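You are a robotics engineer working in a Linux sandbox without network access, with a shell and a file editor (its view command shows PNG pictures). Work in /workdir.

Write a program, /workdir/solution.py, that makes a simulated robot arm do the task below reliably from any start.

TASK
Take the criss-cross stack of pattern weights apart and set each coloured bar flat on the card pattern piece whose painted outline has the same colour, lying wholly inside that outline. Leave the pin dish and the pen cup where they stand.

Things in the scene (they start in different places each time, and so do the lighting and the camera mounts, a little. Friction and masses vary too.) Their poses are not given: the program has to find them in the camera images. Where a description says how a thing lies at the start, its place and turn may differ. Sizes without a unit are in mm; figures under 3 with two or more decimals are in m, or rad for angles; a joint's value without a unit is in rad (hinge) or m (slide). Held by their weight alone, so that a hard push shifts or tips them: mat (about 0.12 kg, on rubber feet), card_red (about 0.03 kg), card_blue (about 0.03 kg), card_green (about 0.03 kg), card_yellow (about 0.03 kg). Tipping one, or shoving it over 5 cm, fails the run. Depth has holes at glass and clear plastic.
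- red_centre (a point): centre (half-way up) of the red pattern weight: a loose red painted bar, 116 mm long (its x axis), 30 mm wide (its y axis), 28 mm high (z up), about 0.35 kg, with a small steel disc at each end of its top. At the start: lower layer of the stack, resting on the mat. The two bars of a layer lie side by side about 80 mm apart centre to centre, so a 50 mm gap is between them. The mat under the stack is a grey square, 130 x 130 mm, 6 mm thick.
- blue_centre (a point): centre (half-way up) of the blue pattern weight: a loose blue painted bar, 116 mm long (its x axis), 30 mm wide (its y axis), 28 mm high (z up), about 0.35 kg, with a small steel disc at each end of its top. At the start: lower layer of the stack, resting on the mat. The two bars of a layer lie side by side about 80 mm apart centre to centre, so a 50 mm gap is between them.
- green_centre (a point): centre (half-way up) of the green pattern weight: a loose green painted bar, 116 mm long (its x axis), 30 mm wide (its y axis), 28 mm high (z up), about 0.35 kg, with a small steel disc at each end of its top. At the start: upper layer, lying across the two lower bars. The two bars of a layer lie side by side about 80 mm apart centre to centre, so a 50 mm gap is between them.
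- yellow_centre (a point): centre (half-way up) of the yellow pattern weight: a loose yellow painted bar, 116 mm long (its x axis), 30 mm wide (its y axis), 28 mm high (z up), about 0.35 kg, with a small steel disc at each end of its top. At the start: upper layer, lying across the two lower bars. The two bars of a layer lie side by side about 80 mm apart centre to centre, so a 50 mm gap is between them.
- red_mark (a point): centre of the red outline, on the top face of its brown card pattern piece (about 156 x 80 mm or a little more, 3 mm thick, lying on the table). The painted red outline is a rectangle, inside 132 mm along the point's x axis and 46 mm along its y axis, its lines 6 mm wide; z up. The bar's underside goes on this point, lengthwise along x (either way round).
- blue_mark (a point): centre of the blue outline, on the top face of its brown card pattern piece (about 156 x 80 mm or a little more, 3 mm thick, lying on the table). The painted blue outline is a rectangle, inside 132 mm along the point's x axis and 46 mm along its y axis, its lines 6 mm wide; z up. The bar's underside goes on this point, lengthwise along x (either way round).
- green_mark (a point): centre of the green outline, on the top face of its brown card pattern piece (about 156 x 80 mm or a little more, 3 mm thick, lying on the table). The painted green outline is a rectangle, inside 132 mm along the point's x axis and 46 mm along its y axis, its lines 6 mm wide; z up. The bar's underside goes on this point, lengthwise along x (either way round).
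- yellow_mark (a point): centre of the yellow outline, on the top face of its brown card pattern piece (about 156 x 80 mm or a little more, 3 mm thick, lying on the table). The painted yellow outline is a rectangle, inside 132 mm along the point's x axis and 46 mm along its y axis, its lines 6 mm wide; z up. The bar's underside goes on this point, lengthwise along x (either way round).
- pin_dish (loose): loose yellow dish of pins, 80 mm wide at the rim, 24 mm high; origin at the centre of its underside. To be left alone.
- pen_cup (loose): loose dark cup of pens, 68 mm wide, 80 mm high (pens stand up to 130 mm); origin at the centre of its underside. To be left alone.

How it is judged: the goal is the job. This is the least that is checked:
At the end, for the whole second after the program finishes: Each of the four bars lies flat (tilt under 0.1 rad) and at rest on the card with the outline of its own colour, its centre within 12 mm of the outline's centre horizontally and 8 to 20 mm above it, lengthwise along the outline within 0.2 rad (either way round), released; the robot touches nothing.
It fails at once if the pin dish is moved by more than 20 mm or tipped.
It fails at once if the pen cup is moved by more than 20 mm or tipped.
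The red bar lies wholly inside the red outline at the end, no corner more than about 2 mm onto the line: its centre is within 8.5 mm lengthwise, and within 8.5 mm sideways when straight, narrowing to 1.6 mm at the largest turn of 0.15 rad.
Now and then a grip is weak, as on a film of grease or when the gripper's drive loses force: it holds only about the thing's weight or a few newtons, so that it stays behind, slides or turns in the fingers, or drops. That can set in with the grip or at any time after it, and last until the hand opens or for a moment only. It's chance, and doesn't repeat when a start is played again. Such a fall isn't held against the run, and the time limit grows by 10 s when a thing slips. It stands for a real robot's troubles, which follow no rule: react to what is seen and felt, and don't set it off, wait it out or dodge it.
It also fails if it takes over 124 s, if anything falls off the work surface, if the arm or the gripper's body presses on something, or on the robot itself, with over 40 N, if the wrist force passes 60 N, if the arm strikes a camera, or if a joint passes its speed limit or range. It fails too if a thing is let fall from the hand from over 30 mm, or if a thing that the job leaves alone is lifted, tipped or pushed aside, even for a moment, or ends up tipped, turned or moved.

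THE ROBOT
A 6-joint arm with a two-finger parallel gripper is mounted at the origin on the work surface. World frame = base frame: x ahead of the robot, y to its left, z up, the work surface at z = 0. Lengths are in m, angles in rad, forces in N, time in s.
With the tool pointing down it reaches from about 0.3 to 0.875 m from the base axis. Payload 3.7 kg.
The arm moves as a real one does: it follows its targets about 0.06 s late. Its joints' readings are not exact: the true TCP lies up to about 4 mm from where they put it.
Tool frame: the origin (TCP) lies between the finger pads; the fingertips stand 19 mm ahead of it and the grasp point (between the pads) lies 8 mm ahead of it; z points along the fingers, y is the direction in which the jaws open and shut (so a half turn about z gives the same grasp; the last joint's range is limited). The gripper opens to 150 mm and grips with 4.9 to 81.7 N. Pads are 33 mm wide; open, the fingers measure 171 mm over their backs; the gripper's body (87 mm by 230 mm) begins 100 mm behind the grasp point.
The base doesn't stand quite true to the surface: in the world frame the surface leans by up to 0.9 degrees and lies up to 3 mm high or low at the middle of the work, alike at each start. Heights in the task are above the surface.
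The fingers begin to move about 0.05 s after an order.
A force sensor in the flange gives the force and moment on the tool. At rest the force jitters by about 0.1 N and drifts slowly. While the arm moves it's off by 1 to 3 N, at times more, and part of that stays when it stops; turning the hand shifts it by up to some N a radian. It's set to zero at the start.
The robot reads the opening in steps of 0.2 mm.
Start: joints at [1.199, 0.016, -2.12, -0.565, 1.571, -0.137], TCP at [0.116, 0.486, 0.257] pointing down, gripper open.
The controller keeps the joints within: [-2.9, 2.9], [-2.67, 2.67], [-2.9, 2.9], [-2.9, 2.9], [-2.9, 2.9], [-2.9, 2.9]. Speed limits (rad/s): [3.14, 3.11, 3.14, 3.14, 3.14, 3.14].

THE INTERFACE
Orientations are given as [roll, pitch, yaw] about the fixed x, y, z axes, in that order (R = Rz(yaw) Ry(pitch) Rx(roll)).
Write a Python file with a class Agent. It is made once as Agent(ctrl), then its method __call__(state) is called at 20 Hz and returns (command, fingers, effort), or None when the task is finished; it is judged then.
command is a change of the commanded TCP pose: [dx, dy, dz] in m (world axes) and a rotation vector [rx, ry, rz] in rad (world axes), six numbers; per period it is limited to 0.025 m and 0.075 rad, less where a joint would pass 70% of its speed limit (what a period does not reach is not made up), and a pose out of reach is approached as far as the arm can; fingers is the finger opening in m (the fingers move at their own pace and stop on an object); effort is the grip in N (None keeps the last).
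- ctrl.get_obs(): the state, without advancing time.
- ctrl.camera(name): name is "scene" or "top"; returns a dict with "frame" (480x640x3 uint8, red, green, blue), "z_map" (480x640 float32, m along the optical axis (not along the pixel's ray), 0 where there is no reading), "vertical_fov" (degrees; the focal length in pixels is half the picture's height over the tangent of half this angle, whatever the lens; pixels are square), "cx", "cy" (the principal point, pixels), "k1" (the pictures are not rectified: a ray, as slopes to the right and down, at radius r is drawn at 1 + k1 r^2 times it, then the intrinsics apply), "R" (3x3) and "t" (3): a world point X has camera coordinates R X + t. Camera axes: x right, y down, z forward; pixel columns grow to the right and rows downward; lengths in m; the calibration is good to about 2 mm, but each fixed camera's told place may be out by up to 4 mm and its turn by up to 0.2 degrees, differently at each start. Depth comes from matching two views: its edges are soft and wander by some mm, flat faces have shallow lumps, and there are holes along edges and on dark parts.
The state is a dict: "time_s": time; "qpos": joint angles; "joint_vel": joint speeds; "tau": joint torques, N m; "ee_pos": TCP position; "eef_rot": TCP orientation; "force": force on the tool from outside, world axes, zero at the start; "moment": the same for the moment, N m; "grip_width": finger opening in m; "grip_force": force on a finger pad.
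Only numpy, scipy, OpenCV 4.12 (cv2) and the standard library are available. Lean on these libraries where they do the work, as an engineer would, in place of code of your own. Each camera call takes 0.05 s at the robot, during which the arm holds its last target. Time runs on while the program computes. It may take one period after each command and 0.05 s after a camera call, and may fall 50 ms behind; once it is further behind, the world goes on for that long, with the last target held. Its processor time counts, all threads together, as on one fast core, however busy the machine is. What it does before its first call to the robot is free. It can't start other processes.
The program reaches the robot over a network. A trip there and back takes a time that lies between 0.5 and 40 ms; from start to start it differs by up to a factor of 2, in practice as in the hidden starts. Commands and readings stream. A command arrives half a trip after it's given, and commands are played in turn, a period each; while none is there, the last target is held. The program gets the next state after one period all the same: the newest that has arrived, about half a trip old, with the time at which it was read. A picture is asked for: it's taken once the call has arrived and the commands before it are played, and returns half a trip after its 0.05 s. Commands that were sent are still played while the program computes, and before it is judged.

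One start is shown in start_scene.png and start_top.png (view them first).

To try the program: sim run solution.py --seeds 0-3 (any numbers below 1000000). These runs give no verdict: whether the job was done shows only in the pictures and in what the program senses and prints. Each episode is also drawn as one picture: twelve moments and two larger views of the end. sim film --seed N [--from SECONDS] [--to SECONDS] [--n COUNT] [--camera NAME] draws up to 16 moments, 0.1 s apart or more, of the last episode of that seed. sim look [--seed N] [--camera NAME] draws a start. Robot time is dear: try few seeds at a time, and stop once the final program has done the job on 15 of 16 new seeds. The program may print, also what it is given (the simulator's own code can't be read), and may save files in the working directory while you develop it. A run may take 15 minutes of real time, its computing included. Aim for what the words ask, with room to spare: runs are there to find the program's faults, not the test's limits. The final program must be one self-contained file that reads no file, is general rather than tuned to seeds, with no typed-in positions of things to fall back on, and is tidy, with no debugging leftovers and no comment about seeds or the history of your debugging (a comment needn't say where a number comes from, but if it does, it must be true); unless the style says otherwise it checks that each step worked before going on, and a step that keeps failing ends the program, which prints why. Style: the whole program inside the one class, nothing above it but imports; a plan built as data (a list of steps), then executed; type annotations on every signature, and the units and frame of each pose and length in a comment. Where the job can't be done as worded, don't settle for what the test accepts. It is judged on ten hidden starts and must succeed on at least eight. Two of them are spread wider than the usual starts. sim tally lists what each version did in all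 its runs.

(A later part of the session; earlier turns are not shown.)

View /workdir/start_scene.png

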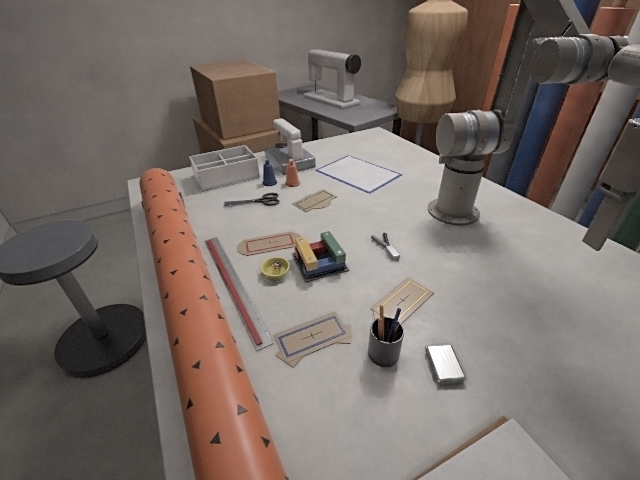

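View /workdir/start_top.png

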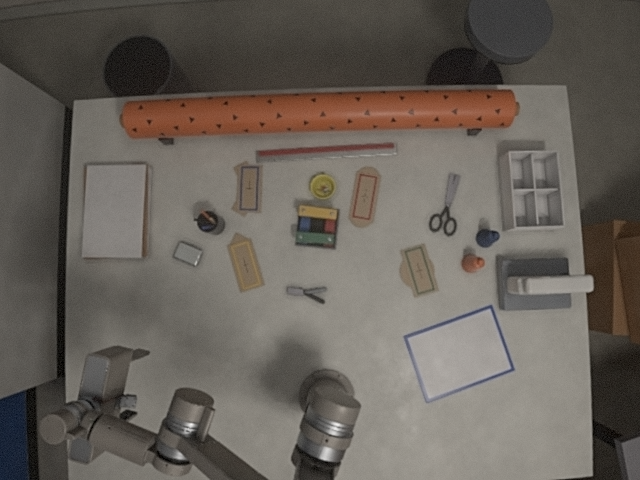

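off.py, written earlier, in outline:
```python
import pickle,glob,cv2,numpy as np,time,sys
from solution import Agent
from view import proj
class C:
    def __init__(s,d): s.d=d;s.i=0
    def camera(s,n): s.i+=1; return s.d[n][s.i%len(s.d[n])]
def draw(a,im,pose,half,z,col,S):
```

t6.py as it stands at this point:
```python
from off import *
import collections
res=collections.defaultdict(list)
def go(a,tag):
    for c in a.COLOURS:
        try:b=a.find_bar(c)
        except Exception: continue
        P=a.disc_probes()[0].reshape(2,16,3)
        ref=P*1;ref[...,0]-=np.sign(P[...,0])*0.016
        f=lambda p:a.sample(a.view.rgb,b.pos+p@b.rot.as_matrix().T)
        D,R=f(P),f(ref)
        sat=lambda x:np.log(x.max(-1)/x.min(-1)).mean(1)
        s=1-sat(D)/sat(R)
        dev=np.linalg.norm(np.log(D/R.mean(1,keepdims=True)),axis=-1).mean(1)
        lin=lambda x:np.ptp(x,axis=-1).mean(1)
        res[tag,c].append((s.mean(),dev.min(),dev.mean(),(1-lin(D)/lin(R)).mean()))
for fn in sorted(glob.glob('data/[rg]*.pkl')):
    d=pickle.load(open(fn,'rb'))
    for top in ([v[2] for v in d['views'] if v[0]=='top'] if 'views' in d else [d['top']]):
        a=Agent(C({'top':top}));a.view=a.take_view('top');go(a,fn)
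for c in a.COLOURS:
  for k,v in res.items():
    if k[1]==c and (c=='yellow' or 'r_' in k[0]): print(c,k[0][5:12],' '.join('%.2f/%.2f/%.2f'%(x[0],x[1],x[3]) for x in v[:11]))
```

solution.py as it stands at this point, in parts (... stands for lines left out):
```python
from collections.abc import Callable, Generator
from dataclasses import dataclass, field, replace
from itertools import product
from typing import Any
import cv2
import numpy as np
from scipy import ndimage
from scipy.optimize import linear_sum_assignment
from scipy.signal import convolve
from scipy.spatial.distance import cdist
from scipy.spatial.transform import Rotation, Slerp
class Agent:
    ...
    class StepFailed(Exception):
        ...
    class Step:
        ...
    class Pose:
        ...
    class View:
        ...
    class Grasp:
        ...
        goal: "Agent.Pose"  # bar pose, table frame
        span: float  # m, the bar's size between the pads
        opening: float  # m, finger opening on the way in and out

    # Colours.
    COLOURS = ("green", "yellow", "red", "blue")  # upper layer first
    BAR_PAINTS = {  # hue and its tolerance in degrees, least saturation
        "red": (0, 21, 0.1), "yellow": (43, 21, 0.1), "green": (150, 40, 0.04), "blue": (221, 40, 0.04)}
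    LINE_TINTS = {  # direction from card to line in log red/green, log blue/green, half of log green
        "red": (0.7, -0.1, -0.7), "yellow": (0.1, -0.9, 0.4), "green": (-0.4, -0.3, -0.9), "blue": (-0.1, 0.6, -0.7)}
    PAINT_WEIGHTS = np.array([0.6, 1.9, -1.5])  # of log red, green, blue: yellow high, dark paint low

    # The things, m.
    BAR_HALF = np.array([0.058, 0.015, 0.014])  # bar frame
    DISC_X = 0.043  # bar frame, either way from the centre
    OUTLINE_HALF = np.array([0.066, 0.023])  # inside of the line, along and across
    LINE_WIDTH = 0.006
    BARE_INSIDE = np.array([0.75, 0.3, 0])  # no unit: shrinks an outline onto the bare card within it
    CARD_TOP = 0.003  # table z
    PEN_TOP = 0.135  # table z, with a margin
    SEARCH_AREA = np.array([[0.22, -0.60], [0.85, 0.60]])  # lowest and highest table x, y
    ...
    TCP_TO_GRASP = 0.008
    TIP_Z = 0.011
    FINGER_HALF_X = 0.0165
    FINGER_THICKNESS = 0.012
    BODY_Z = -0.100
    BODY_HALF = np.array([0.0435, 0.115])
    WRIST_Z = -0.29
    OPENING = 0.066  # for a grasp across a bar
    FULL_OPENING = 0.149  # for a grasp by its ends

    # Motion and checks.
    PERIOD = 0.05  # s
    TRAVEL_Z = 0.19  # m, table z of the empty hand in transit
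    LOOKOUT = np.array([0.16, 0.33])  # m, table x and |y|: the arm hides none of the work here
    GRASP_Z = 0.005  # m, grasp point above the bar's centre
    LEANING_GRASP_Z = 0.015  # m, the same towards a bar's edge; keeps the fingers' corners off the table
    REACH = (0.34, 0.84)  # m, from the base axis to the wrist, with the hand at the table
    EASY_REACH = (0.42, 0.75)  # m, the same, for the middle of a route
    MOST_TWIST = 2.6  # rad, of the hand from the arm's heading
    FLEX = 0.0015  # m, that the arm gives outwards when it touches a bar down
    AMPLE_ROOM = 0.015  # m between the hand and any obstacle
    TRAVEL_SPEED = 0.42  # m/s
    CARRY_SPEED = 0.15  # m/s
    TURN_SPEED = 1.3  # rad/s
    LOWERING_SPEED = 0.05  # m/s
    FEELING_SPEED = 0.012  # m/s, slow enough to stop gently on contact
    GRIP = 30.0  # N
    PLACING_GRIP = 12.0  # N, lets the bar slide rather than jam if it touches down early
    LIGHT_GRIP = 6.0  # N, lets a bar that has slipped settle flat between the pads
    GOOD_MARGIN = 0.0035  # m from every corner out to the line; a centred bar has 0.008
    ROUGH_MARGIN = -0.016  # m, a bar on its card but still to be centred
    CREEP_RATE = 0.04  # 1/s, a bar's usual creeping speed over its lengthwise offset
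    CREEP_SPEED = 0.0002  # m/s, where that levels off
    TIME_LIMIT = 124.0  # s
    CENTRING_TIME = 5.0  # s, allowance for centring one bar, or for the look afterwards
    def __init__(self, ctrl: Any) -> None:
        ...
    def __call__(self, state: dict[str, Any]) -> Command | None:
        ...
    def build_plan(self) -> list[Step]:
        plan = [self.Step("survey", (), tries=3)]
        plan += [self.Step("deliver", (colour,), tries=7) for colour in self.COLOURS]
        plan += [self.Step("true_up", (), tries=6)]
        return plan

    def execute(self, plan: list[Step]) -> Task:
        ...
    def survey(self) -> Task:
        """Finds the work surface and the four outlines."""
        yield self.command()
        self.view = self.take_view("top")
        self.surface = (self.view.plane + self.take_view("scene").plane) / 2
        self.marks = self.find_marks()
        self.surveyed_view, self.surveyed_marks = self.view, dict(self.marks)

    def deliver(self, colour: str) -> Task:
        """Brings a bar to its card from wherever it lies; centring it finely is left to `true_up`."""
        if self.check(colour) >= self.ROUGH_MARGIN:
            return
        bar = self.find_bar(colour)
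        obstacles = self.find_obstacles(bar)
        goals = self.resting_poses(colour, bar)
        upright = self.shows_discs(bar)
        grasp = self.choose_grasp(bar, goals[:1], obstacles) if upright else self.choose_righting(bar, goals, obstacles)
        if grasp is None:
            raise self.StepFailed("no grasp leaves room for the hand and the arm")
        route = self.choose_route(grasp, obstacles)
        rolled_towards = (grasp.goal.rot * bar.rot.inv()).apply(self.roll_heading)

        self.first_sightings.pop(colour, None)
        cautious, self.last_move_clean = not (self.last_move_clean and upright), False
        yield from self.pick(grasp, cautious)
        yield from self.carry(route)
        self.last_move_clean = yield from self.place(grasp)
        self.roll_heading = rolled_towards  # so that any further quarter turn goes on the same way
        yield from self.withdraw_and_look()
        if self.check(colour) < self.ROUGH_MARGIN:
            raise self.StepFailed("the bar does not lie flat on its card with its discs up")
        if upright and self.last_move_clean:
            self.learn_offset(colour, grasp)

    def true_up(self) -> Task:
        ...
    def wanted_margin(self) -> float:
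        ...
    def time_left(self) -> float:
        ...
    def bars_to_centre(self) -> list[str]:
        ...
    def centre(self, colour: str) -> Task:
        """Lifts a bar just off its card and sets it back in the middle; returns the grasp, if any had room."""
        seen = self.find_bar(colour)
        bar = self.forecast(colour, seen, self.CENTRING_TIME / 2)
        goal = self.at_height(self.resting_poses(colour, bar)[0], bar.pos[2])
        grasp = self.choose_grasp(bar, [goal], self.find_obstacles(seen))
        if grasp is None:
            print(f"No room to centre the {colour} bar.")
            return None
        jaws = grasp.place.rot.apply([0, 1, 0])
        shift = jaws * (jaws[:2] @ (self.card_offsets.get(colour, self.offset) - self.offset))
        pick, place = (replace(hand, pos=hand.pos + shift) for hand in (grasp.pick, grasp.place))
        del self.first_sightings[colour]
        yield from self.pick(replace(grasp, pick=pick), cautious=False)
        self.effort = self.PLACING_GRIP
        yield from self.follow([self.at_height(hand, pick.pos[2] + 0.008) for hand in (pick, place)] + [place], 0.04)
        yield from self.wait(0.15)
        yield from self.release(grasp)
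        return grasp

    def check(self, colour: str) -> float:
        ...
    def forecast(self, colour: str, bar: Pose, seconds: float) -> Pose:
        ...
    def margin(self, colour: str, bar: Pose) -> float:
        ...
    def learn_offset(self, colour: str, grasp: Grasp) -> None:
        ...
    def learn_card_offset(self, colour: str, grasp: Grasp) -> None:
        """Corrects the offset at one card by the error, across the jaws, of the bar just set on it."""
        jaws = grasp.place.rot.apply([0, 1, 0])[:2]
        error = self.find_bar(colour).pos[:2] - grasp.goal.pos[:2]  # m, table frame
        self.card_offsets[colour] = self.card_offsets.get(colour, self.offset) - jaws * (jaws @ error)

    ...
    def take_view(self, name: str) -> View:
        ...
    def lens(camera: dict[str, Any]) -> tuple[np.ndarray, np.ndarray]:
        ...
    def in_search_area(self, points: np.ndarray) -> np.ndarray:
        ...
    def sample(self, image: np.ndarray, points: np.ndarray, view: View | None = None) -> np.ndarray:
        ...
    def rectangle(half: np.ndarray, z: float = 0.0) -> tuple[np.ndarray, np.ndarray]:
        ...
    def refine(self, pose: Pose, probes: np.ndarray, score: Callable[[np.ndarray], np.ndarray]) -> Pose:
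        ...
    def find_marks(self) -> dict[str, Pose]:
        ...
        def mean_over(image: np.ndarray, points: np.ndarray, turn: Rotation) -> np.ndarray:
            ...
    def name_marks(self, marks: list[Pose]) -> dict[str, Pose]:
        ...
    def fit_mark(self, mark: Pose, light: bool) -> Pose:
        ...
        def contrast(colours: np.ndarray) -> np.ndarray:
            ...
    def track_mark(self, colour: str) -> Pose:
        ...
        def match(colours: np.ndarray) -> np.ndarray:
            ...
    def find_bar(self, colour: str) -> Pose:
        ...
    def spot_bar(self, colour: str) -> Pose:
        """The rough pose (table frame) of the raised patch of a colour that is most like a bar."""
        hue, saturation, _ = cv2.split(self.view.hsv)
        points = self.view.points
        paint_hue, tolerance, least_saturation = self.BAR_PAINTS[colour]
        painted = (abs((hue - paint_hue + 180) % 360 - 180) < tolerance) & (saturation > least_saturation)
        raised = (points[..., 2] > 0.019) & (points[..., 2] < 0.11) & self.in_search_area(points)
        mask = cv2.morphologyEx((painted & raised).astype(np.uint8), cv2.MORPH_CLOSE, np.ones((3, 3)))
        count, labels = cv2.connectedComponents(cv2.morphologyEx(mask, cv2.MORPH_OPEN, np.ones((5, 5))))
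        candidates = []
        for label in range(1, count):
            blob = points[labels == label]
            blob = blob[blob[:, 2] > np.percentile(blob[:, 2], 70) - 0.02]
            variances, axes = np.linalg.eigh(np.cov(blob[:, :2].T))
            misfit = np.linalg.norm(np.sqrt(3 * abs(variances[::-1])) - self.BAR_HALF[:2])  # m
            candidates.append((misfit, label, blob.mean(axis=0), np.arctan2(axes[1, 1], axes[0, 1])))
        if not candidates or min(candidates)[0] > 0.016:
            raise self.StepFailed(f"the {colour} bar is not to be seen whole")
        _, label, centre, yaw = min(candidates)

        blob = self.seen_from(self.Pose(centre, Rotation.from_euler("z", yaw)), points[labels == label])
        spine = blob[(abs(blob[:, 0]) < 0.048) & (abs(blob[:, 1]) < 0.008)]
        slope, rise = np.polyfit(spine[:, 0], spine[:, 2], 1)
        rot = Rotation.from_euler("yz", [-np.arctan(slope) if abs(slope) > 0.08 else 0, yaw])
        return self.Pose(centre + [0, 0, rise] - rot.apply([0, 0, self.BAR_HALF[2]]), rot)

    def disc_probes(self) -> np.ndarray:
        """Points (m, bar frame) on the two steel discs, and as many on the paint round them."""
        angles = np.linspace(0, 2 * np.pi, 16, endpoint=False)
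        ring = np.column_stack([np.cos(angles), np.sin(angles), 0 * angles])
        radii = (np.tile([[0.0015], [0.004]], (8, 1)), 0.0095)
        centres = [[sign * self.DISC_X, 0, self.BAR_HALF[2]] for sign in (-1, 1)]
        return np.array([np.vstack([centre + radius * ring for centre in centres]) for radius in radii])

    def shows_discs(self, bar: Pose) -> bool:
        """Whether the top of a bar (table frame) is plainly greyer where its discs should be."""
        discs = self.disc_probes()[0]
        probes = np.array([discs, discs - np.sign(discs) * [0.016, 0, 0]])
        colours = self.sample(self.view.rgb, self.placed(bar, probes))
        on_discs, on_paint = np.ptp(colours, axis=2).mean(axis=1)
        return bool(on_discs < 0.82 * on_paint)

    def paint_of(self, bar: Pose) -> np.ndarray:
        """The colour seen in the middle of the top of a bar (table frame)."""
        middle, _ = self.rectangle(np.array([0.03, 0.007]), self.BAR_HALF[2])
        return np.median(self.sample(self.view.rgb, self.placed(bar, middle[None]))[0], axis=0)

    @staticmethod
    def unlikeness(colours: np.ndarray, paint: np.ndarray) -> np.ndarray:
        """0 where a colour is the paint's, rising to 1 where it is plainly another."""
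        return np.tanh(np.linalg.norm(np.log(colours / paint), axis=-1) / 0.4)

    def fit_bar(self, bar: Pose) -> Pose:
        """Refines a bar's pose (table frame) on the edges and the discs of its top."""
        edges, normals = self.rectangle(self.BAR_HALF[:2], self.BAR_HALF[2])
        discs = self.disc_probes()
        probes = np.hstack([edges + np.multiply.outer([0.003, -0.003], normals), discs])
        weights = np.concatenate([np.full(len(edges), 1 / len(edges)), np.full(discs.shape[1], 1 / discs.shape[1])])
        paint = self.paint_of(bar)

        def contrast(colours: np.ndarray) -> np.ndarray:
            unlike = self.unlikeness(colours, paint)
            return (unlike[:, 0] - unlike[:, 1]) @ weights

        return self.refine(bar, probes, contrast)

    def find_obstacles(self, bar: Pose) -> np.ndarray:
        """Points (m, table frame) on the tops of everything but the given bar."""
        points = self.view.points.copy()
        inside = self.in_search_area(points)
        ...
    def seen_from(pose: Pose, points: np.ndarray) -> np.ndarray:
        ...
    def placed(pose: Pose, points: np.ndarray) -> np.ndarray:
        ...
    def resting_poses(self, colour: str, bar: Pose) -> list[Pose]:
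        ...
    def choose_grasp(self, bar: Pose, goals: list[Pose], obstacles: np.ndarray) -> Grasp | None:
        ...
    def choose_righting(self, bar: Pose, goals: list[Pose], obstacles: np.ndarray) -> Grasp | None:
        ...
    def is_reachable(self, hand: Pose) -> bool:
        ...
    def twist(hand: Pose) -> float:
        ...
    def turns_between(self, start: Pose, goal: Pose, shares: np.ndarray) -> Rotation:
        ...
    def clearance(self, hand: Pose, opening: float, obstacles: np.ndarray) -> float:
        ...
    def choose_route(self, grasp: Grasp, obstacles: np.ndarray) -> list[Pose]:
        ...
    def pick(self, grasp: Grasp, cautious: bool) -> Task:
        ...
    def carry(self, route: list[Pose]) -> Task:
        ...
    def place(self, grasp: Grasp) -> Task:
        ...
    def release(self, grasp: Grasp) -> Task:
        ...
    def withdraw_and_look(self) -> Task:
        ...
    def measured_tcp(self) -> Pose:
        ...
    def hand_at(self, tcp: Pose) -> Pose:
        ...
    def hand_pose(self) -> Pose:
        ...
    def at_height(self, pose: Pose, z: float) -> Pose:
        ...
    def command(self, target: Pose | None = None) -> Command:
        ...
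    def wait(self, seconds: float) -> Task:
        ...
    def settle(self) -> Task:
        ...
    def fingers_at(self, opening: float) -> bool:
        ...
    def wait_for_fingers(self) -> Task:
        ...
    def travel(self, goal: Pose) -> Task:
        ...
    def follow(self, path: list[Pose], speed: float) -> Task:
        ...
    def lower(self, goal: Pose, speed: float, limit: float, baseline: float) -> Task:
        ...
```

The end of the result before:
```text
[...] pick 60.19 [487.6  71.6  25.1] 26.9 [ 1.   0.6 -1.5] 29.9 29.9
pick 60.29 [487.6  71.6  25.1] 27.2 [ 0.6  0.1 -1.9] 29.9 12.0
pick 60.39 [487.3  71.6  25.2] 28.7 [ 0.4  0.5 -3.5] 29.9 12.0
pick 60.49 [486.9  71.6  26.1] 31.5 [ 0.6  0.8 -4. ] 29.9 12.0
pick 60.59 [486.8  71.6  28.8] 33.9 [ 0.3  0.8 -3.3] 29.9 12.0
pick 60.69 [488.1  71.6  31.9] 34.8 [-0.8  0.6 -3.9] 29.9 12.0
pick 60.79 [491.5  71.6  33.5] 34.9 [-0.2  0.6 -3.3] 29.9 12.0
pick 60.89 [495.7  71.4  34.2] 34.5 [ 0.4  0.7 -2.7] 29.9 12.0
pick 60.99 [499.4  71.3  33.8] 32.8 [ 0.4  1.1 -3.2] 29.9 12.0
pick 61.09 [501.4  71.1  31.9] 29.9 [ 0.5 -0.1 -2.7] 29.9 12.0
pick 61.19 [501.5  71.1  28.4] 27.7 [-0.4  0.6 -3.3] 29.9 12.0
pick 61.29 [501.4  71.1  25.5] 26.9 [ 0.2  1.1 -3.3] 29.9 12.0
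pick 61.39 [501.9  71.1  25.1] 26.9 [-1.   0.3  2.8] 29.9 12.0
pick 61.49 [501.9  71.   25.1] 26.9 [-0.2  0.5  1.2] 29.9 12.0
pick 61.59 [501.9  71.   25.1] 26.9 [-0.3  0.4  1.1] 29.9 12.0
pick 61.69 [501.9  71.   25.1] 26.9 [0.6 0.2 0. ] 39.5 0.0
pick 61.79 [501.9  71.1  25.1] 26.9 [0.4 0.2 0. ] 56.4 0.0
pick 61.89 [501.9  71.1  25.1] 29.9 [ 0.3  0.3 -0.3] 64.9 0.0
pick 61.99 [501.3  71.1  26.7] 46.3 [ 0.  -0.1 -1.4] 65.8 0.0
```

```bash
cd /workdir; python3 - <<'E'
s=open('solution.py').read()
def rep(a,b):
    global s
    assert a in s,a
    s=s.replace(a,b)
rep('''        plan = [self.Step("survey", (), tries=3)]
''','''        plan = [self.Step("survey", (), tries=3), self.Step("feel_surface", (), tries=3)]
''')
rep("    def deliver(",'''    def feel_surface(self) -> Task:
        """Touches a card with the shut fingers, as the cameras tell the surface's height only roughly."""
        bar = self.find_bar(self.COLOURS[0])
        obstacles = self.find_obstacles(bar)
        touches = [self.Pose(mark.pos + [0, 0, self.TIP_Z], Rotation.from_euler("xz", [np.pi, yaw]))
                   for mark in self.marks.values() for yaw in (0, np.pi / 2)]  # hand poses, table frame
        touches = [hand for hand in touches if self.is_reachable(hand) and self.clearance(hand, 0, obstacles) > 0.025]
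        if not touches:
            raise self.StepFailed("no card has room round it for the hand")
        middle = np.mean([bar.pos, *(mark.pos for mark in self.marks.values())], axis=0)
        touch = touches[np.argmin([np.linalg.norm(hand.pos - middle) for hand in touches])]
        doubt = 0.016  # m, either way
        self.opening = 0.0
        yield from self.travel(self.at_height(touch, touch.pos[2] + doubt + 0.004))
        yield from self.settle()
        deepest = self.at_height(touch, touch.pos[2] - doubt)
        if not (yield from self.lower(deepest, self.FEELING_SPEED, 4.0, self.state["force"][2])):
            raise self.StepFailed("the fingers felt no card where the cameras saw one")
        self.surface[2] += self.hand_pose().pos[2] - touch.pos[2]

    def deliver(''')
rep('''        bar = self.forecast(colour, seen, self.CENTRING_TIME / 2)
        goal = self.at_height(self.resting_poses(colour, bar)[0], bar.pos[2])
''','''        goal = self.resting_poses(colour, seen)[0]
        bar = self.at_height(self.forecast(colour, seen, self.CENTRING_TIME / 2), goal.pos[2])
''')
rep("    GRASP_Z = 0.005","    GRASP_Z = 0.006")
rep('''        self.card_offsets[colour] = self.card_offsets.get(colour, self.offset) - jaws * (jaws @ error)''','''        trust = 0.6 if grasp.span > self.OPENING else 1.0  # along the bar, part of the error is creep
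        self.card_offsets[colour] = self.card_offsets.get(colour, self.offset) - trust * jaws * (jaws @ error)''')
open('solution.py','w').write(s)
E
cat >> logtail.py <<'E'
    def feel_surface(s):
        z=s.surface[2];yield from super().feel_surface();print('   dz',round((s.surface[2]-z)*1000,1),(s.surface@[.5,0,1]).round(4))
E
awk 'length>120{print FNR": "length}' solution.py; cat solution.py logtail.py > dbg.py; sim run dbg.py --seeds 102,2
```

```text
seed 102: ran (81.71 s, 1.05 s of it while the program computed)
  peaks (forces smoothed over 0.04 s; joint_speed as a share of its limit): {'wrist_N': 12.19, 'joint_speed': 0.67}
  printed:
       dz 5.3 0.0026
    5.6 pick [0.584 0.213 0.053] [0.489 0.071 0.023] 0.03 0.066 lean [-0.  0.  1.] [-0.  0.  1.]
    11.3 s, deliver green: the bar slipped out of the fingers
    13.3 pick [0.585 0.212 0.053] [0.489 0.071 0.023] 0.03 0.066 lean [-0.  0.  1.] [-0.  0.  1.]
       seat err [-1.4  0.2  3.1] True
       err green [-3.3  1.6] offset [0. 0.]
    25.7 pick [0.504 0.235 0.054] [ 0.445 -0.203  0.023] 0.03 0.066 lean [-0.  0.  1.] [-0.  0.  1.]
       seat err [-1.2  0.8 -0.3] True
       err yellow [0.1 0.1] offset [ 1.7 -2.2]
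    37.2 pick [0.531 0.182 0.026] [0.365 0.244 0.023] 0.03 0.066 lean [0. 0. 1.] [-0.  0.  1.]
       seat err [-1.2 -0.5 -2.1] True
       err red [-0.7  1.2] offset [ 1.6 -2.2]
    47.5 pick [0.555 0.258 0.026] [ 0.605 -0.089  0.023] 0.116 0.149 lean [-0.  0.  1.] [-0.  0.  1.]
       seat err [-1.1  0.4 -0.6] True
       err blue [ 5.  -1.5] offset [ 1.3 -2.8]
    58.9 pick [ 0.449 -0.202  0.023] [ 0.446 -0.204  0.023] 0.03 0.066 lean [-0.  0.  1.] [-0.  0.  1.]
    63.2 pick [ 0.611 -0.089  0.023] [ 0.605 -0.089  0.023] 0.03 0.066 lean [0. 0. 1.] [0. 0. 1.]
    67.7 pick [0.479 0.07  0.023] [0.49  0.071 0.023] 0.03 0.066 lean [-0.  0.  1.] [-0.  0.  1.]
    72.5 pick [0.36  0.245 0.023] [0.365 0.244 0.023] 0.03 0.066 lean [-0.  0.  1.] [-0.  0.  1.]
       err yellow [2.9 0. ] offset [-2.7 -3.3]
       err blue [-2.1  2.8] offset [-2.7 -3.3]
       err green [ 1.  -0.2] offset [-2.7 -3.3]
       err red [0.  0.3] offset [-2.7 -3.3]
    Margins to the lines in mm: green 6.7, yellow 5.1, red 6.7, blue 4.4
    Done after 80.3 s.
    id 14239
seed 2: ran (78.72 s, 0.87 s of it while the program computed)
  peaks (forces smoothed over 0.04 s; joint_speed as a share of its limit): {'wrist_N': 11.53, 'joint_speed': 0.58}
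  printed:
       dz 0.1 0.0028
    6.0 pick [ 0.458 -0.153  0.055] [0.583 0.232 0.023] 0.03 0.066 lean [-0.  0.  1.] [-0.  0.  1.]
       seat err [-0.6 -0.5  4. ] True
       err green [-2.6  2.3] offset [0. 0.]
    20.0 pick [ 0.531 -0.184  0.053] [0.543 0.094 0.023] 0.03 0.066 lean [-0.  0.  1.] [0. 0. 1.]
       seat err [-1.6  0.2 -4.1] True
       err yellow [-1.   2.3] offset [ 0.6 -2.4]
    32.3 pick [ 0.513 -0.132  0.025] [ 0.595 -0.058  0.023] 0.03 0.066 lean [0. 0. 1.] [0. 0. 1.]
       seat err [-1.4  0.4 -3.3] True
       err red [ 1.3 -0. ] offset [-0.2 -3.7]
    42.2 pick [ 0.479 -0.203  0.025] [0.396 0.312 0.023] 0.03 0.066 lean [0. 0. 1.] [0. 0. 1.]
    46.2 s, deliver blue: the bar slipped out of the fingers
    47.9 pick [ 0.485 -0.201  0.025] [0.396 0.312 0.023] 0.03 0.066 lean [0. 0. 1.] [0. 0. 1.]
       seat err [-1.3 -0.2 -3.4] True
       err blue [ 0.6 -1.2] offset [-0.5 -3.9]
    61.5 pick [0.571 0.234 0.023] [0.583 0.232 0.023] 0.03 0.066 lean [-0.  0.  1.] [-0.  0.  1.]
    66.3 pick [0.538 0.097 0.023] [0.543 0.094 0.023] 0.03 0.066 lean [0. 0. 1.] [0. 0. 1.]
    70.6 pick [ 0.601 -0.06   0.023] [ 0.595 -0.058  0.023] 0.03 0.066 lean [0. 0. 1.] [0. 0. 1.]
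       err green [1.6 0.8] offset [-0.3 -3.5]
       err yellow [1.  0.4] offset [-0.3 -3.5]
       err red [ 1.  -0.4] offset [-0.3 -3.5]
    Margins to the lines in mm: green 5.7, yellow 6.2, red 6.7, blue 5.1
    Done after 77.2 s.
    id 30153
seed 2 drawn, picture: /workdir/pics/film_40_2.png
seed 102 drawn, picture: /workdir/pics/film_40_102.png
2 run
```

```bash
cd /workdir; md5sum solution.py; sim run solution.py --seeds 200-207
```

```text
d7e91460d8bd644b45e264ff75c96b45  solution.py
seed 200: ran (85.87 s, 0.95 s of it while the program computed)
  peaks (forces smoothed over 0.04 s; joint_speed as a share of its limit): {'wrist_N': 8.2, 'joint_speed': 0.57}
  printed:
    Margins to the lines in mm: green 5.6, yellow 5.2, red 6.8, blue 6.4
    Done after 84.5 s.
seed 201: ran (68.39 s, 1.02 s of it while the program computed)
  peaks (forces smoothed over 0.04 s; joint_speed as a share of its limit): {'wrist_N': 9.36, 'joint_speed': 0.59}
  printed:
    Margins to the lines in mm: green 7.4, yellow 4.8, red 5.9, blue 5.1
    Done after 67.0 s.
seed 202: ran (81.03 s, 1.19 s of it while the program computed)
  peaks (forces smoothed over 0.04 s; joint_speed as a share of its limit): {'wrist_N': 8.37, 'joint_speed': 0.7}
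  printed:
    67.4 s, true_up: a bar is too near its line (margins in mm: green 6.8, yellow 7.2, red 3.2, blue 3.6)
    Margins to the lines in mm: green 5.7, yellow 5.6, red 5.2, blue 7.4
    Done after 79.6 s.
seed 203: ran (81.02 s, 1.25 s of it while the program computed)
  peaks (forces smoothed over 0.04 s; joint_speed as a share of its limit): {'wrist_N': 13.38, 'joint_speed': 0.68}
  printed:
    72.3 s, true_up: a bar is too near its line (margins in mm: green 4.9, yellow 4.6, red 4.6, blue 3.4)
    Margins to the lines in mm: green 6.2, yellow 5.4, red 4.0, blue 5.5
    Done after 79.6 s.
seed 204: ran (69.69 s, 1.07 s of it while the program computed)
  peaks (forces smoothed over 0.04 s; joint_speed as a share of its limit): {'wrist_N': 8.53, 'joint_speed': 0.53}
  printed:
    20.3 s, deliver green: the bar does not lie flat on its card with its discs up
    20.5 s, deliver green: no grasp leaves room for the hand and the arm
    20.8 s, deliver green: no grasp leaves room for the hand and the arm
    21.1 s, deliver green: no grasp leaves room for the hand and the arm
    Margins to the lines in mm: green 6.0, yellow 7.1, red 3.9, blue 6.8
    Done after 68.3 s.
seed 205: ran (94.19 s, 0.9 s of it while the program computed)
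  peaks (forces smoothed over 0.04 s; joint_speed as a share of its limit): {'wrist_N': 13.23, 'joint_speed': 0.61}
  printed:
    11.9 s, deliver green: the bar slipped out of the fingers
    29.1 s, deliver yellow: the bar slipped out of the fingers
    Margins to the lines in mm: green 6.6, yellow 5.7, red 5.1, blue 6.0
    Done after 92.9 s.
seed 206: ran (135.85 s, 1.31 s of it while the program computed)
  peaks (forces smoothed over 0.04 s; joint_speed as a share of its limit): {'wrist_N': 9.83, 'joint_speed': 0.67}
  printed:
    67.1 s, true_up: the bar does not lie flat on its card with its discs up
    81.0 s, true_up: the bar does not lie flat on its card with its discs up
    93.8 s, true_up: the bar does not lie flat on its card with its discs up
    107.7 s, true_up: the bar does not lie flat on its card with its discs up
    120.5 s, true_up: the bar does not lie flat on its card with its discs up
    134.3 s, true_up: the bar does not lie flat on its card with its discs up
    Stopped: 'true_up' failed 6 times, for the reasons above.
seed 207: stopped at 144.01 s: out of time (144.01 s, 1.18 s of it while the program computed)
  peaks (forces smoothed over 0.04 s; joint_speed as a share of its limit): {'wrist_N': 14.01, 'joint_speed': 0.7}
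  printed:
    22.5 s, deliver green: the bar does not lie flat on its card with its discs up
    36.7 s, deliver green: the bar does not lie flat on its card with its discs up
    51.5 s, deliver green: the bar does not lie flat on its card with its discs up
    66.2 s, deliver green: the bar does not lie flat on its card with its discs up
    130.2 s, true_up: the bar does not lie flat on its card with its discs up
    143.5 s, true_up: the bar does not lie flat on its card with its discs up
seed 200 drawn, picture: /workdir/pics/film_48_200.png
seed 201 drawn, picture: /workdir/pics/film_48_201.png
seed 202 drawn, picture: /workdir/pics/film_48_202.png
seed 203 drawn, picture: /workdir/pics/film_48_203.png
seed 204 drawn, picture: /workdir/pics/film_48_204.png
seed 205 drawn, picture: /workdir/pics/film_48_205.png
seed 206 drawn, picture: /workdir/pics/film_48_206.png
seed 207 drawn, picture: /workdir/pics/film_48_207.png
8 run
```

```bash
cd /workdir; cat solution.py logtail.py > dbg.py; cat >> dbg.py <<'E'
    def check(s,c):
        r=super().check(c)
        b=s.find_bar(c)
        if r==-np.inf and s.margin(c,b)>-0.03:
            print('BAD',c,b.pos.round(4),b.rot.as_euler('xyz').round(3),s.shows_discs(b));s.bad=getattr(s,'bad',0)+1
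        return r
    def execute(s,plan):
        for c in super().execute(plan):
            yield c
            if getattr(s,'bad',0): return
E
sim run dbg.py --seeds 204,206,207 | grep -E 'seed|BAD|id|,.*:'
```

View /workdir/pics/film_48_207.png

```text
seed 204: ran (21.97 s, 0.55 s of it while the program computed)
  peaks (forces smoothed over 0.04 s; joint_speed as a share of its limit): {'wrist_N': 8.54, 'joint_speed': 0.41}
    BAD green [0.6427 0.1576 0.0157] [0.    0.    2.911] False
    20.3 s, deliver green: the bar does not lie flat on its card with its discs up
    id 28723
seed 206: ran (56.53 s, 0.84 s of it while the program computed)
  peaks (forces smoothed over 0.04 s; joint_speed as a share of its limit): {'wrist_N': 9.83, 'joint_speed': 0.58}
    BAD green [ 0.6121 -0.2397  0.0169] [ 0.     0.    -3.035] False
    id 8151
seed 207: ran (73.47 s, 0.97 s of it while the program computed)
  peaks (forces smoothed over 0.04 s; joint_speed as a share of its limit): {'wrist_N': 14.05, 'joint_speed': 0.65}
    59.4 s, true_up: the green bar is not to be seen whole
    BAD green [ 0.6406 -0.1664  0.0166] [0.    0.    3.036] False
    BAD green [ 0.6406 -0.1664  0.0166] [0.    0.    3.036] False
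    71.8 s, true_up: a bar is too near its line (margins in mm: green -inf, yellow 2.4, red 5.4, blue 3.9)
    id 27557
seed 204 drawn, picture: /workdir/pics/film_51_204.png
seed 206 drawn, picture: /workdir/pics/film_51_206.png
seed 207 drawn, picture: /workdir/pics/film_51_207.png
```

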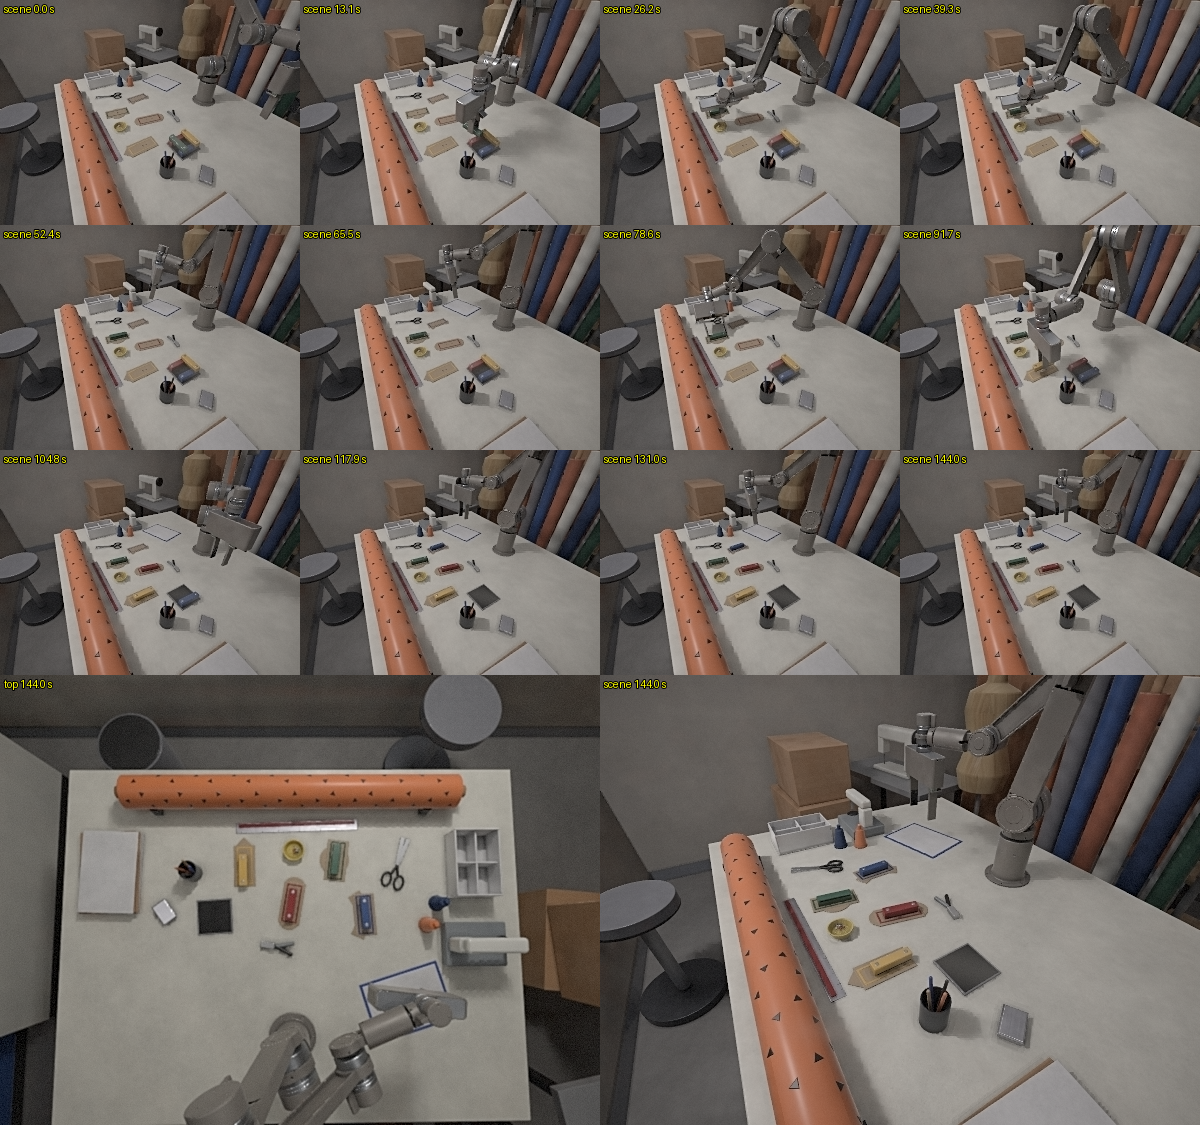

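```bash
cd /workdir; cat > t7.py <<'E'
from off import *
rows=[]
for f in('28723','8151','27557'):
    d=pickle.load(open('data/r_%s.pkl'%f,'rb'));tops=[v[2] for v in d['views'] if v[0]=='top'];t=[]
    a=Agent(C({'top':tops[0]}));a.state={'time_s':0};a.view=a.take_view('top');a.marks=a.find_marks()
    for top in tops[1:]:
        a.ctrl=C({'top':top});a.view=v=a.take_view('top')
        u,w=proj(v.camera,a.marks['green'].pos).astype(int);W=np.s_[w-30:w+30,u-18:u+18]
        try:
            b=a.find_bar('green');discs=a.disc_probes()[0];P=np.array([discs,discs-np.sign(discs)*[.016,0,0]]);c=a.sample(v.rgb,a.placed(b,P))
            print(f,c.reshape(2,2,16,3).mean(2).round(2).tolist().__repr__()[:0],np.ptp(c,axis=2).reshape(2,2,16).mean(2).round(3).tolist().__repr__()[:0],np.round(np.ptp(c,axis=2).reshape(4,16).mean(1).astype(float),3),c[0].mean(0).round(2),c[1].mean(0).round(2))
        except Exception as e: print(f,e)
        t.append(cv2.resize(np.vstack([np.clip(v.rgb[W]*220,0,255).astype(np.uint8)[...,::-1],cv2.applyColorMap((v.hsv[W][...,0]/360*255).astype(np.uint8),cv2.COLORMAP_HSV),cv2.applyColorMap((v.hsv[W][...,1]*600).clip(0,255).astype(np.uint8),cv2.COLORMAP_TURBO)]),None,fx=5,fy=5,interpolation=0))
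    rows+=t[:1]+t[-3:][-len(t)+1:] if len(t)>1 else t
cv2.imwrite('pics/a.png',np.hstack(rows))
E
python3 t7.py
```

View /workdir/pics/a.png

```text
28723   [0.119 0.115 0.133 0.139] [1.18 1.28 1.29] [0.58 0.72 0.66]
28723   [0.116 0.114 0.134 0.14 ] [1.17 1.28 1.29] [0.58 0.72 0.66]
8151   [0.095 0.108 0.122 0.134] [0.95 1.04 1.05] [0.67 0.8  0.76]
8151   [0.09  0.095 0.119 0.12 ] [0.91 1.   1.  ] [0.64 0.76 0.71]
8151   [0.104 0.113 0.122 0.131] [0.99 1.09 1.09] [0.66 0.79 0.75]
8151   [0.107 0.108 0.125 0.131] [0.98 1.08 1.09] [0.67 0.8  0.75]
27557   [0.1   0.1   0.128 0.126] [0.91 1.   1.01] [0.52 0.64 0.61]
27557   [0.107 0.109 0.126 0.137] [1.1  1.17 1.2 ] [0.52 0.65 0.61]
27557   [0.112 0.122 0.126 0.141] [1.1  1.19 1.22] [0.51 0.64 0.61]
27557   [0.127 0.06  0.132 0.086] [0.42 0.51 0.46] [0.56 0.67 0.63]
27557   [0.099 0.106 0.128 0.13 ] [0.95 1.04 1.05] [0.51 0.64 0.6 ]
27557   [0.109 0.111 0.123 0.133] [1.08 1.16 1.19] [0.52 0.65 0.61]
27557   [0.107 0.11  0.124 0.131] [1.08 1.16 1.18] [0.52 0.65 0.61]
```

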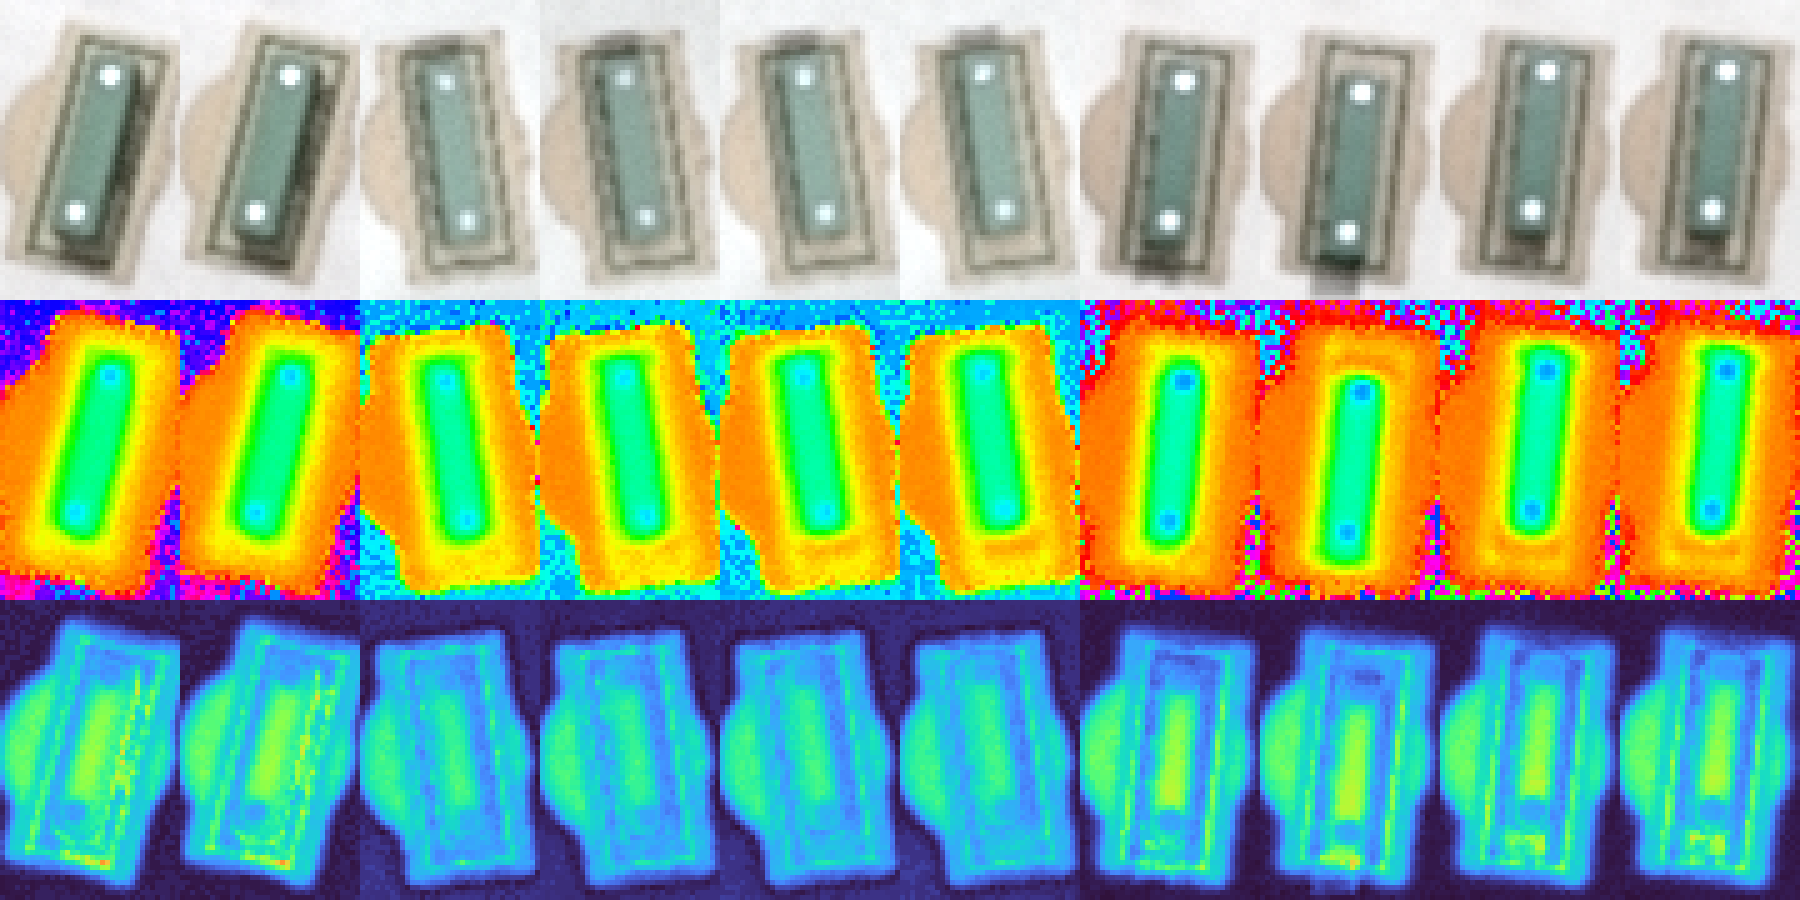

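```bash
cd /workdir; python3 - <<'E'
s=open('solution.py').read()
def rep(a,b):
    global s
    assert a in s,a
    s=s.replace(a,b)
def cut(a,b,new):
    global s
    i=s.index(a);j=s.index(b,i);s=s[:i]+new+s[j:]
cut("    def shows_discs","    def paint_of",'''    def shows_discs(self, bar: Pose) -> bool:
        """Whether the top of a bar (table frame) is plainly greyer where its discs should be."""
        return self.disc_greyness(bar) > 0.33

    def disc_greyness(self, bar: Pose) -> float:
        """The share of chroma, plus that of saturation, which a bar (table frame) loses at its discs.

        Dull discs show best in the first, shining ones in the second.
        """
        discs = self.disc_probes()[0]
        probes = np.array([discs, discs - np.sign(discs) * [0.016, 0, 0]])
        colours = self.sample(self.view.rgb, self.placed(bar, probes))
        on_discs, on_paint = np.ptp([colours, np.log(colours)], axis=3).mean(axis=2).T
        return float((1 - on_discs / on_paint).sum())

''')
rep("        hue, saturation, _ = cv2.split(self.view.hsv)","        hue, saturation, value = cv2.split(self.view.hsv)")
rep("        raised = (points[..., 2] > 0.019)","        painted |= cv2.morphologyEx(value, cv2.MORPH_TOPHAT, np.ones((7, 7))) > 0.2 * value  # shining discs\n        raised = (points[..., 2] > 0.019)")
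rep('"green": (150, 40,','"green": (150, 48,')
rep('"blue": (221, 40,','"blue": (228, 40,')
rep("        return self.refine(bar, probes, contrast)","        return self.refine(self.refine(bar, probes, contrast), probes, contrast)")
open('solution.py','w').write(s)
E
cat > t8.py <<'E'
from off import *
import collections,re
src=open('solution.py').read().replace("        _, label, centre, yaw = min(candidates)","        _, label, centre, yaw = min(candidates);self.mis=sorted(c[0] for c in candidates)+[1]")
ns={};exec(src,ns);Agent=ns['Agent']
G=collections.defaultdict(list);rows=[]
for fn in sorted(glob.glob('data/[rg]*.pkl')):
    d=pickle.load(open(fn,'rb'))
    for k,top in enumerate([v[2] for v in d['views'] if v[0]=='top'] if 'views' in d else [d['top']]):
        a=Agent(C({'top':top}));a.state={'time_s':0};a.view=a.take_view('top');found={}
        for c in a.COLOURS:
            try: r=a.spot_bar(c);found[c]=(r,a.fit_bar(r),a.mis)
            except a.StepFailed: found[c]=None
        upper=any(f and f[1].pos[2]>.04 for f in found.values())
        for c,f in found.items():
            if upper and c in('red','blue'): continue
            if f is None: print('MISSING',fn,k,c);continue
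            r,b,m=f;G[c].append((a.disc_greyness(b),m[0]*1000,m[1]*1000,*abs(a.seen_from(r,b.pos)[:2])*1000,b.rot.as_euler('xyz')[1]))
            if max(G[c][-1][3:5])>5.5 or .15<G[c][-1][0]<.48 or G[c][-1][5]: print(fn,k,c,np.round(G[c][-1],2))
for c,v in G.items():
    v=np.array(v);g=v[:,0];print(c,len(v),'rolled max',g[g<.33].max(initial=-9).round(2),(g<.33).sum(),'up min',g[g>.33].min().round(2),'misfit max',v[:,1].max().round(1),'2nd min',v[:,2].min().round(1),'moved max',v[:,3:5].max(0).round(1))
E
python3 t8.py
```

```text
data/r_10123.pkl 3 green [ 0.06  3.92 26.92  0.17  6.73  0.  ]
data/r_10123.pkl 3 yellow [-0.09  5.15 26.49  2.53  6.91  0.  ]
data/r_10123.pkl 4 green [ 0.2   4.34 28.32  4.7   1.68  0.  ]
data/r_10123.pkl 5 green [-2.000e-02  3.930e+00  3.404e+01  7.400e-01  6.410e+00  0.000e+00]
data/r_10123.pkl 6 green [ 0.05  4.46 33.11  1.43  6.11  0.  ]
data/r_10123.pkl 6 red [-0.12  2.7  32.59  3.52  5.81  0.  ]
data/r_10123.pkl 7 green [ 0.04  5.39 23.91  0.76  5.76  0.  ]
data/r_10123.pkl 7 red [-0.11  2.57 32.64  2.08  5.93  0.  ]
data/r_10123.pkl 9 green [ 0.03  1.92 19.35  1.11  5.88  0.  ]
data/r_23383.pkl 3 green [ 0.98  4.89 33.92  6.67  3.01  0.  ]
data/r_30153.pkl 5 yellow [0.76 2.   8.47 6.57 3.25 0.  ]
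data/r_31032.pkl 3 green [ 0.2   3.98 24.91  3.19  0.99  0.  ]
data/r_31032.pkl 5 green [ 0.96  5.37 28.07  6.13  3.58  0.  ]
data/r_31032.pkl 7 yellow [ 0.78  2.4  27.87  5.85  1.51  0.  ]
data/r_38777.pkl 3 yellow [-0.1   1.31 32.88  2.33  7.24  0.  ]
green 127 rolled max 0.2 13 up min 0.55 misfit max 5.8 2nd min 3.9 moved max [6.7 6.7]
yellow 127 rolled max 0.02 12 up min 0.51 misfit max 5.8 2nd min 6.2 moved max [6.6 7.2]
red 78 rolled max 0.01 7 up min 0.9 misfit max 6.2 2nd min 5.6 moved max [4.9 5.9]
blue 78 rolled max 0.08 4 up min 0.66 misfit max 6.8 2nd min 3.9 moved max [5.2 5.2]
```

```bash
cd /workdir; python3 - <<'E'
s=open('solution.py').read()
def rep(a,b):
    global s
    assert a in s,a
    s=s.replace(a,b)
rep("        painted |= cv2.morphologyEx(value, cv2.MORPH_TOPHAT, np.ones((7, 7))) > 0.2 * value  # shining discs","        shining = cv2.morphologyEx(value, cv2.MORPH_TOPHAT, np.ones((7, 7))) > 0.2 * value  # as the discs may")
rep("cv2.morphologyEx((painted & raised).astype","cv2.morphologyEx(((painted | shining) & raised).astype")
rep('''            blob = points[labels == label]
''','''            if painted[labels == label].mean() < 0.7:
                continue
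            blob = points[labels == label]
''')
open('solution.py','w').write(s)
E
sed -i 's/if max(G\[c\]\[-1\]\[3:5\])>5.5 or .15<G\[c\]\[-1\]\[0\]<.48 or/if m[1]<.016 or/' t8.py; python3 t8.py; awk 'length>120{print FNR": "length}' solution.py
```

```text
data/g0_19681.pkl 0 yellow [0.77 1.33 7.02 1.71 0.36 0.  ]
data/g1_30153.pkl 0 yellow [ 0.61  1.56 10.24  1.06  0.45  0.  ]
data/g3_230.pkl 0 yellow [0.55 2.09 9.74 2.25 3.29 0.  ]
data/g6_30744.pkl 0 yellow [0.75 1.34 6.96 1.54 1.36 0.  ]
data/r_12298.pkl 3 yellow [ 0.8   4.18 12.38  0.65  0.52  0.  ]
data/r_19681.pkl 0 yellow [0.78 1.16 7.05 1.42 0.02 0.  ]
data/r_19681.pkl 2 yellow [0.78 3.02 8.09 0.86 1.18 0.  ]
data/r_19681.pkl 2 red [ 1.12  1.36 12.18  0.1   2.78  0.  ]
data/r_19681.pkl 3 yellow [0.67 4.68 7.04 0.86 1.18 0.  ]
data/r_19681.pkl 4 yellow [ 0.62  4.09 11.67  3.15  1.69  0.  ]
data/r_19681.pkl 4 red [ 1.07  2.7  13.06  0.42  2.46  0.  ]
data/r_230.pkl 0 yellow [0.55 2.07 8.77 0.41 2.2  0.  ]
data/r_30153.pkl 1 yellow [ 0.58  1.53 13.78  1.06  0.59  0.  ]
data/r_30153.pkl 2 yellow [0.67 1.01 8.27 2.65 2.72 0.  ]
data/r_30153.pkl 3 yellow [0.71 2.63 8.1  4.63 3.51 0.  ]
data/r_30153.pkl 4 yellow [0.73 2.05 8.54 4.89 3.55 0.  ]
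data/r_30153.pkl 4 red [ 1.04  1.3  12.85  1.91  1.38  0.  ]
data/r_30153.pkl 5 yellow [0.76 2.   8.47 6.57 3.25 0.  ]
data/r_30153.pkl 5 red [ 0.97  2.49 13.74  4.6   1.36  0.  ]
data/r_30744.pkl 0 yellow [0.75 1.65 6.92 2.6  0.93 0.  ]
data/r_30744.pkl 1 yellow [0.75 1.54 7.56 2.08 1.94 0.  ]
data/r_30744.pkl 2 yellow [0.72 2.46 6.74 0.49 1.59 0.  ]
data/r_30744.pkl 2 red [ 1.03  1.76 12.25  2.06  0.7   0.  ]
data/r_30744.pkl 3 yellow [0.76 3.82 6.79 3.18 1.4  0.  ]
data/r_30744.pkl 4 yellow [0.7  2.68 6.59 2.54 1.36 0.  ]
data/r_30744.pkl 5 yellow [0.68 4.02 6.84 3.22 1.82 0.  ]
data/r_30744.pkl 6 yellow [0.68 3.51 6.23 2.93 0.73 0.  ]
data/r_30744.pkl 7 yellow [0.7  3.   6.75 2.52 1.4  0.  ]
data/r_30744.pkl 7 red [ 0.94  0.31 10.52  2.4   2.49  0.  ]
data/r_5910.pkl 4 yellow [ 0.83  2.13 15.55  1.14  1.86  0.  ]
green 127 rolled max 0.2 12 up min 0.55 misfit max 5.8 2nd min 19.3 moved max [6.7 6.7]
yellow 127 rolled max 0.02 12 up min 0.51 misfit max 5.8 2nd min 6.2 moved max [6.6 7.2]
red 78 rolled max 0.01 5 up min 0.9 misfit max 6.2 2nd min 10.5 moved max [4.9 5.9]
blue 78 rolled max 0.08 3 up min 0.66 misfit max 6.8 2nd min 16.2 moved max [5.2 5.2]
```

```bash
cd /workdir; sed -i 's/self.mis=sorted(c\[0\] for c in candidates)+\[1\]/&;self.cs=[c[2].round(3) for c in sorted(candidates)]/; s/found\[c\]=(r,a.fit_bar(r),a.mis)/found[c]=(r,a.fit_bar(r),a.mis+[a.cs])/; s/print(fn,k,c,np.round(G\[c\]\[-1\],2))/print(fn,k,c,np.round(G[c][-1][1:3],1),m[-1][1])/' t8.py; python3 t8.py
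```

```text
data/g0_19681.pkl 0 yellow [1.3 7. ] [ 0.841 -0.154  0.101]
data/g1_30153.pkl 0 yellow [ 1.6 10.2] [ 0.842 -0.022  0.101]
data/g3_230.pkl 0 yellow [2.1 9.7] [0.521 0.574 0.026]
data/g6_30744.pkl 0 yellow [1.3 7. ] [ 0.838 -0.294  0.1  ]
data/r_12298.pkl 3 yellow [ 4.2 12.4] [0.504 0.566 0.027]
data/r_19681.pkl 0 yellow [1.2 7. ] [ 0.841 -0.289  0.099]
data/r_19681.pkl 2 yellow [3.  8.1] [ 0.842 -0.288  0.101]
data/r_19681.pkl 2 red [ 1.4 12.2] [ 0.829 -0.481  0.073]
data/r_19681.pkl 3 yellow [4.7 7. ] [ 0.841 -0.151  0.1  ]
data/r_19681.pkl 4 yellow [ 4.1 11.7] [ 0.84  -0.023  0.101]
data/r_19681.pkl 4 red [ 2.7 13.1] [ 0.83  -0.349  0.074]
data/r_230.pkl 0 yellow [2.1 8.8] [0.512 0.574 0.025]
data/r_30153.pkl 1 yellow [ 1.5 13.8] [0.844 0.514 0.1  ]
data/r_30153.pkl 2 yellow [1.  8.3] [0.842 0.369 0.102]
data/r_30153.pkl 3 yellow [2.6 8.1] [0.842 0.505 0.1  ]
data/r_30153.pkl 4 yellow [2.  8.5] [0.843 0.508 0.099]
data/r_30153.pkl 4 red [ 1.3 12.8] [0.832 0.103 0.075]
data/r_30153.pkl 5 yellow [2.  8.5] [ 0.842 -0.023  0.1  ]
data/r_30153.pkl 5 red [ 2.5 13.7] [0.831 0.447 0.078]
data/r_30744.pkl 0 yellow [1.6 6.9] [ 0.837 -0.424  0.102]
data/r_30744.pkl 1 yellow [1.5 7.6] [0.835 0.375 0.098]
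data/r_30744.pkl 2 yellow [2.5 6.7] [ 0.837 -0.293  0.099]
data/r_30744.pkl 2 red [ 1.8 12.3] [0.826 0.197 0.083]
data/r_30744.pkl 3 yellow [3.8 6.8] [ 0.838 -0.293  0.099]
data/r_30744.pkl 4 yellow [2.7 6.6] [ 0.838 -0.293  0.1  ]
data/r_30744.pkl 5 yellow [4.  6.8] [ 0.838 -0.291  0.099]
data/r_30744.pkl 6 yellow [3.5 6.2] [ 0.837 -0.424  0.101]
data/r_30744.pkl 7 yellow [3.  6.8] [ 0.837 -0.293  0.1  ]
data/r_30744.pkl 7 red [ 0.3 10.5] [0.828 0.2   0.084]
data/r_5910.pkl 4 yellow [ 2.1 15.5] [0.505 0.566 0.026]
green 127 rolled max 0.2 12 up min 0.55 misfit max 5.8 2nd min 19.3 moved max [6.7 6.7]
yellow 127 rolled max 0.02 12 up min 0.51 misfit max 5.8 2nd min 6.2 moved max [6.6 7.2]
red 78 rolled max 0.01 5 up min 0.9 misfit max 6.2 2nd min 10.5 moved max [4.9 5.9]
blue 78 rolled max 0.08 3 up min 0.66 misfit max 6.8 2nd min 16.2 moved max [5.2 5.2]
```

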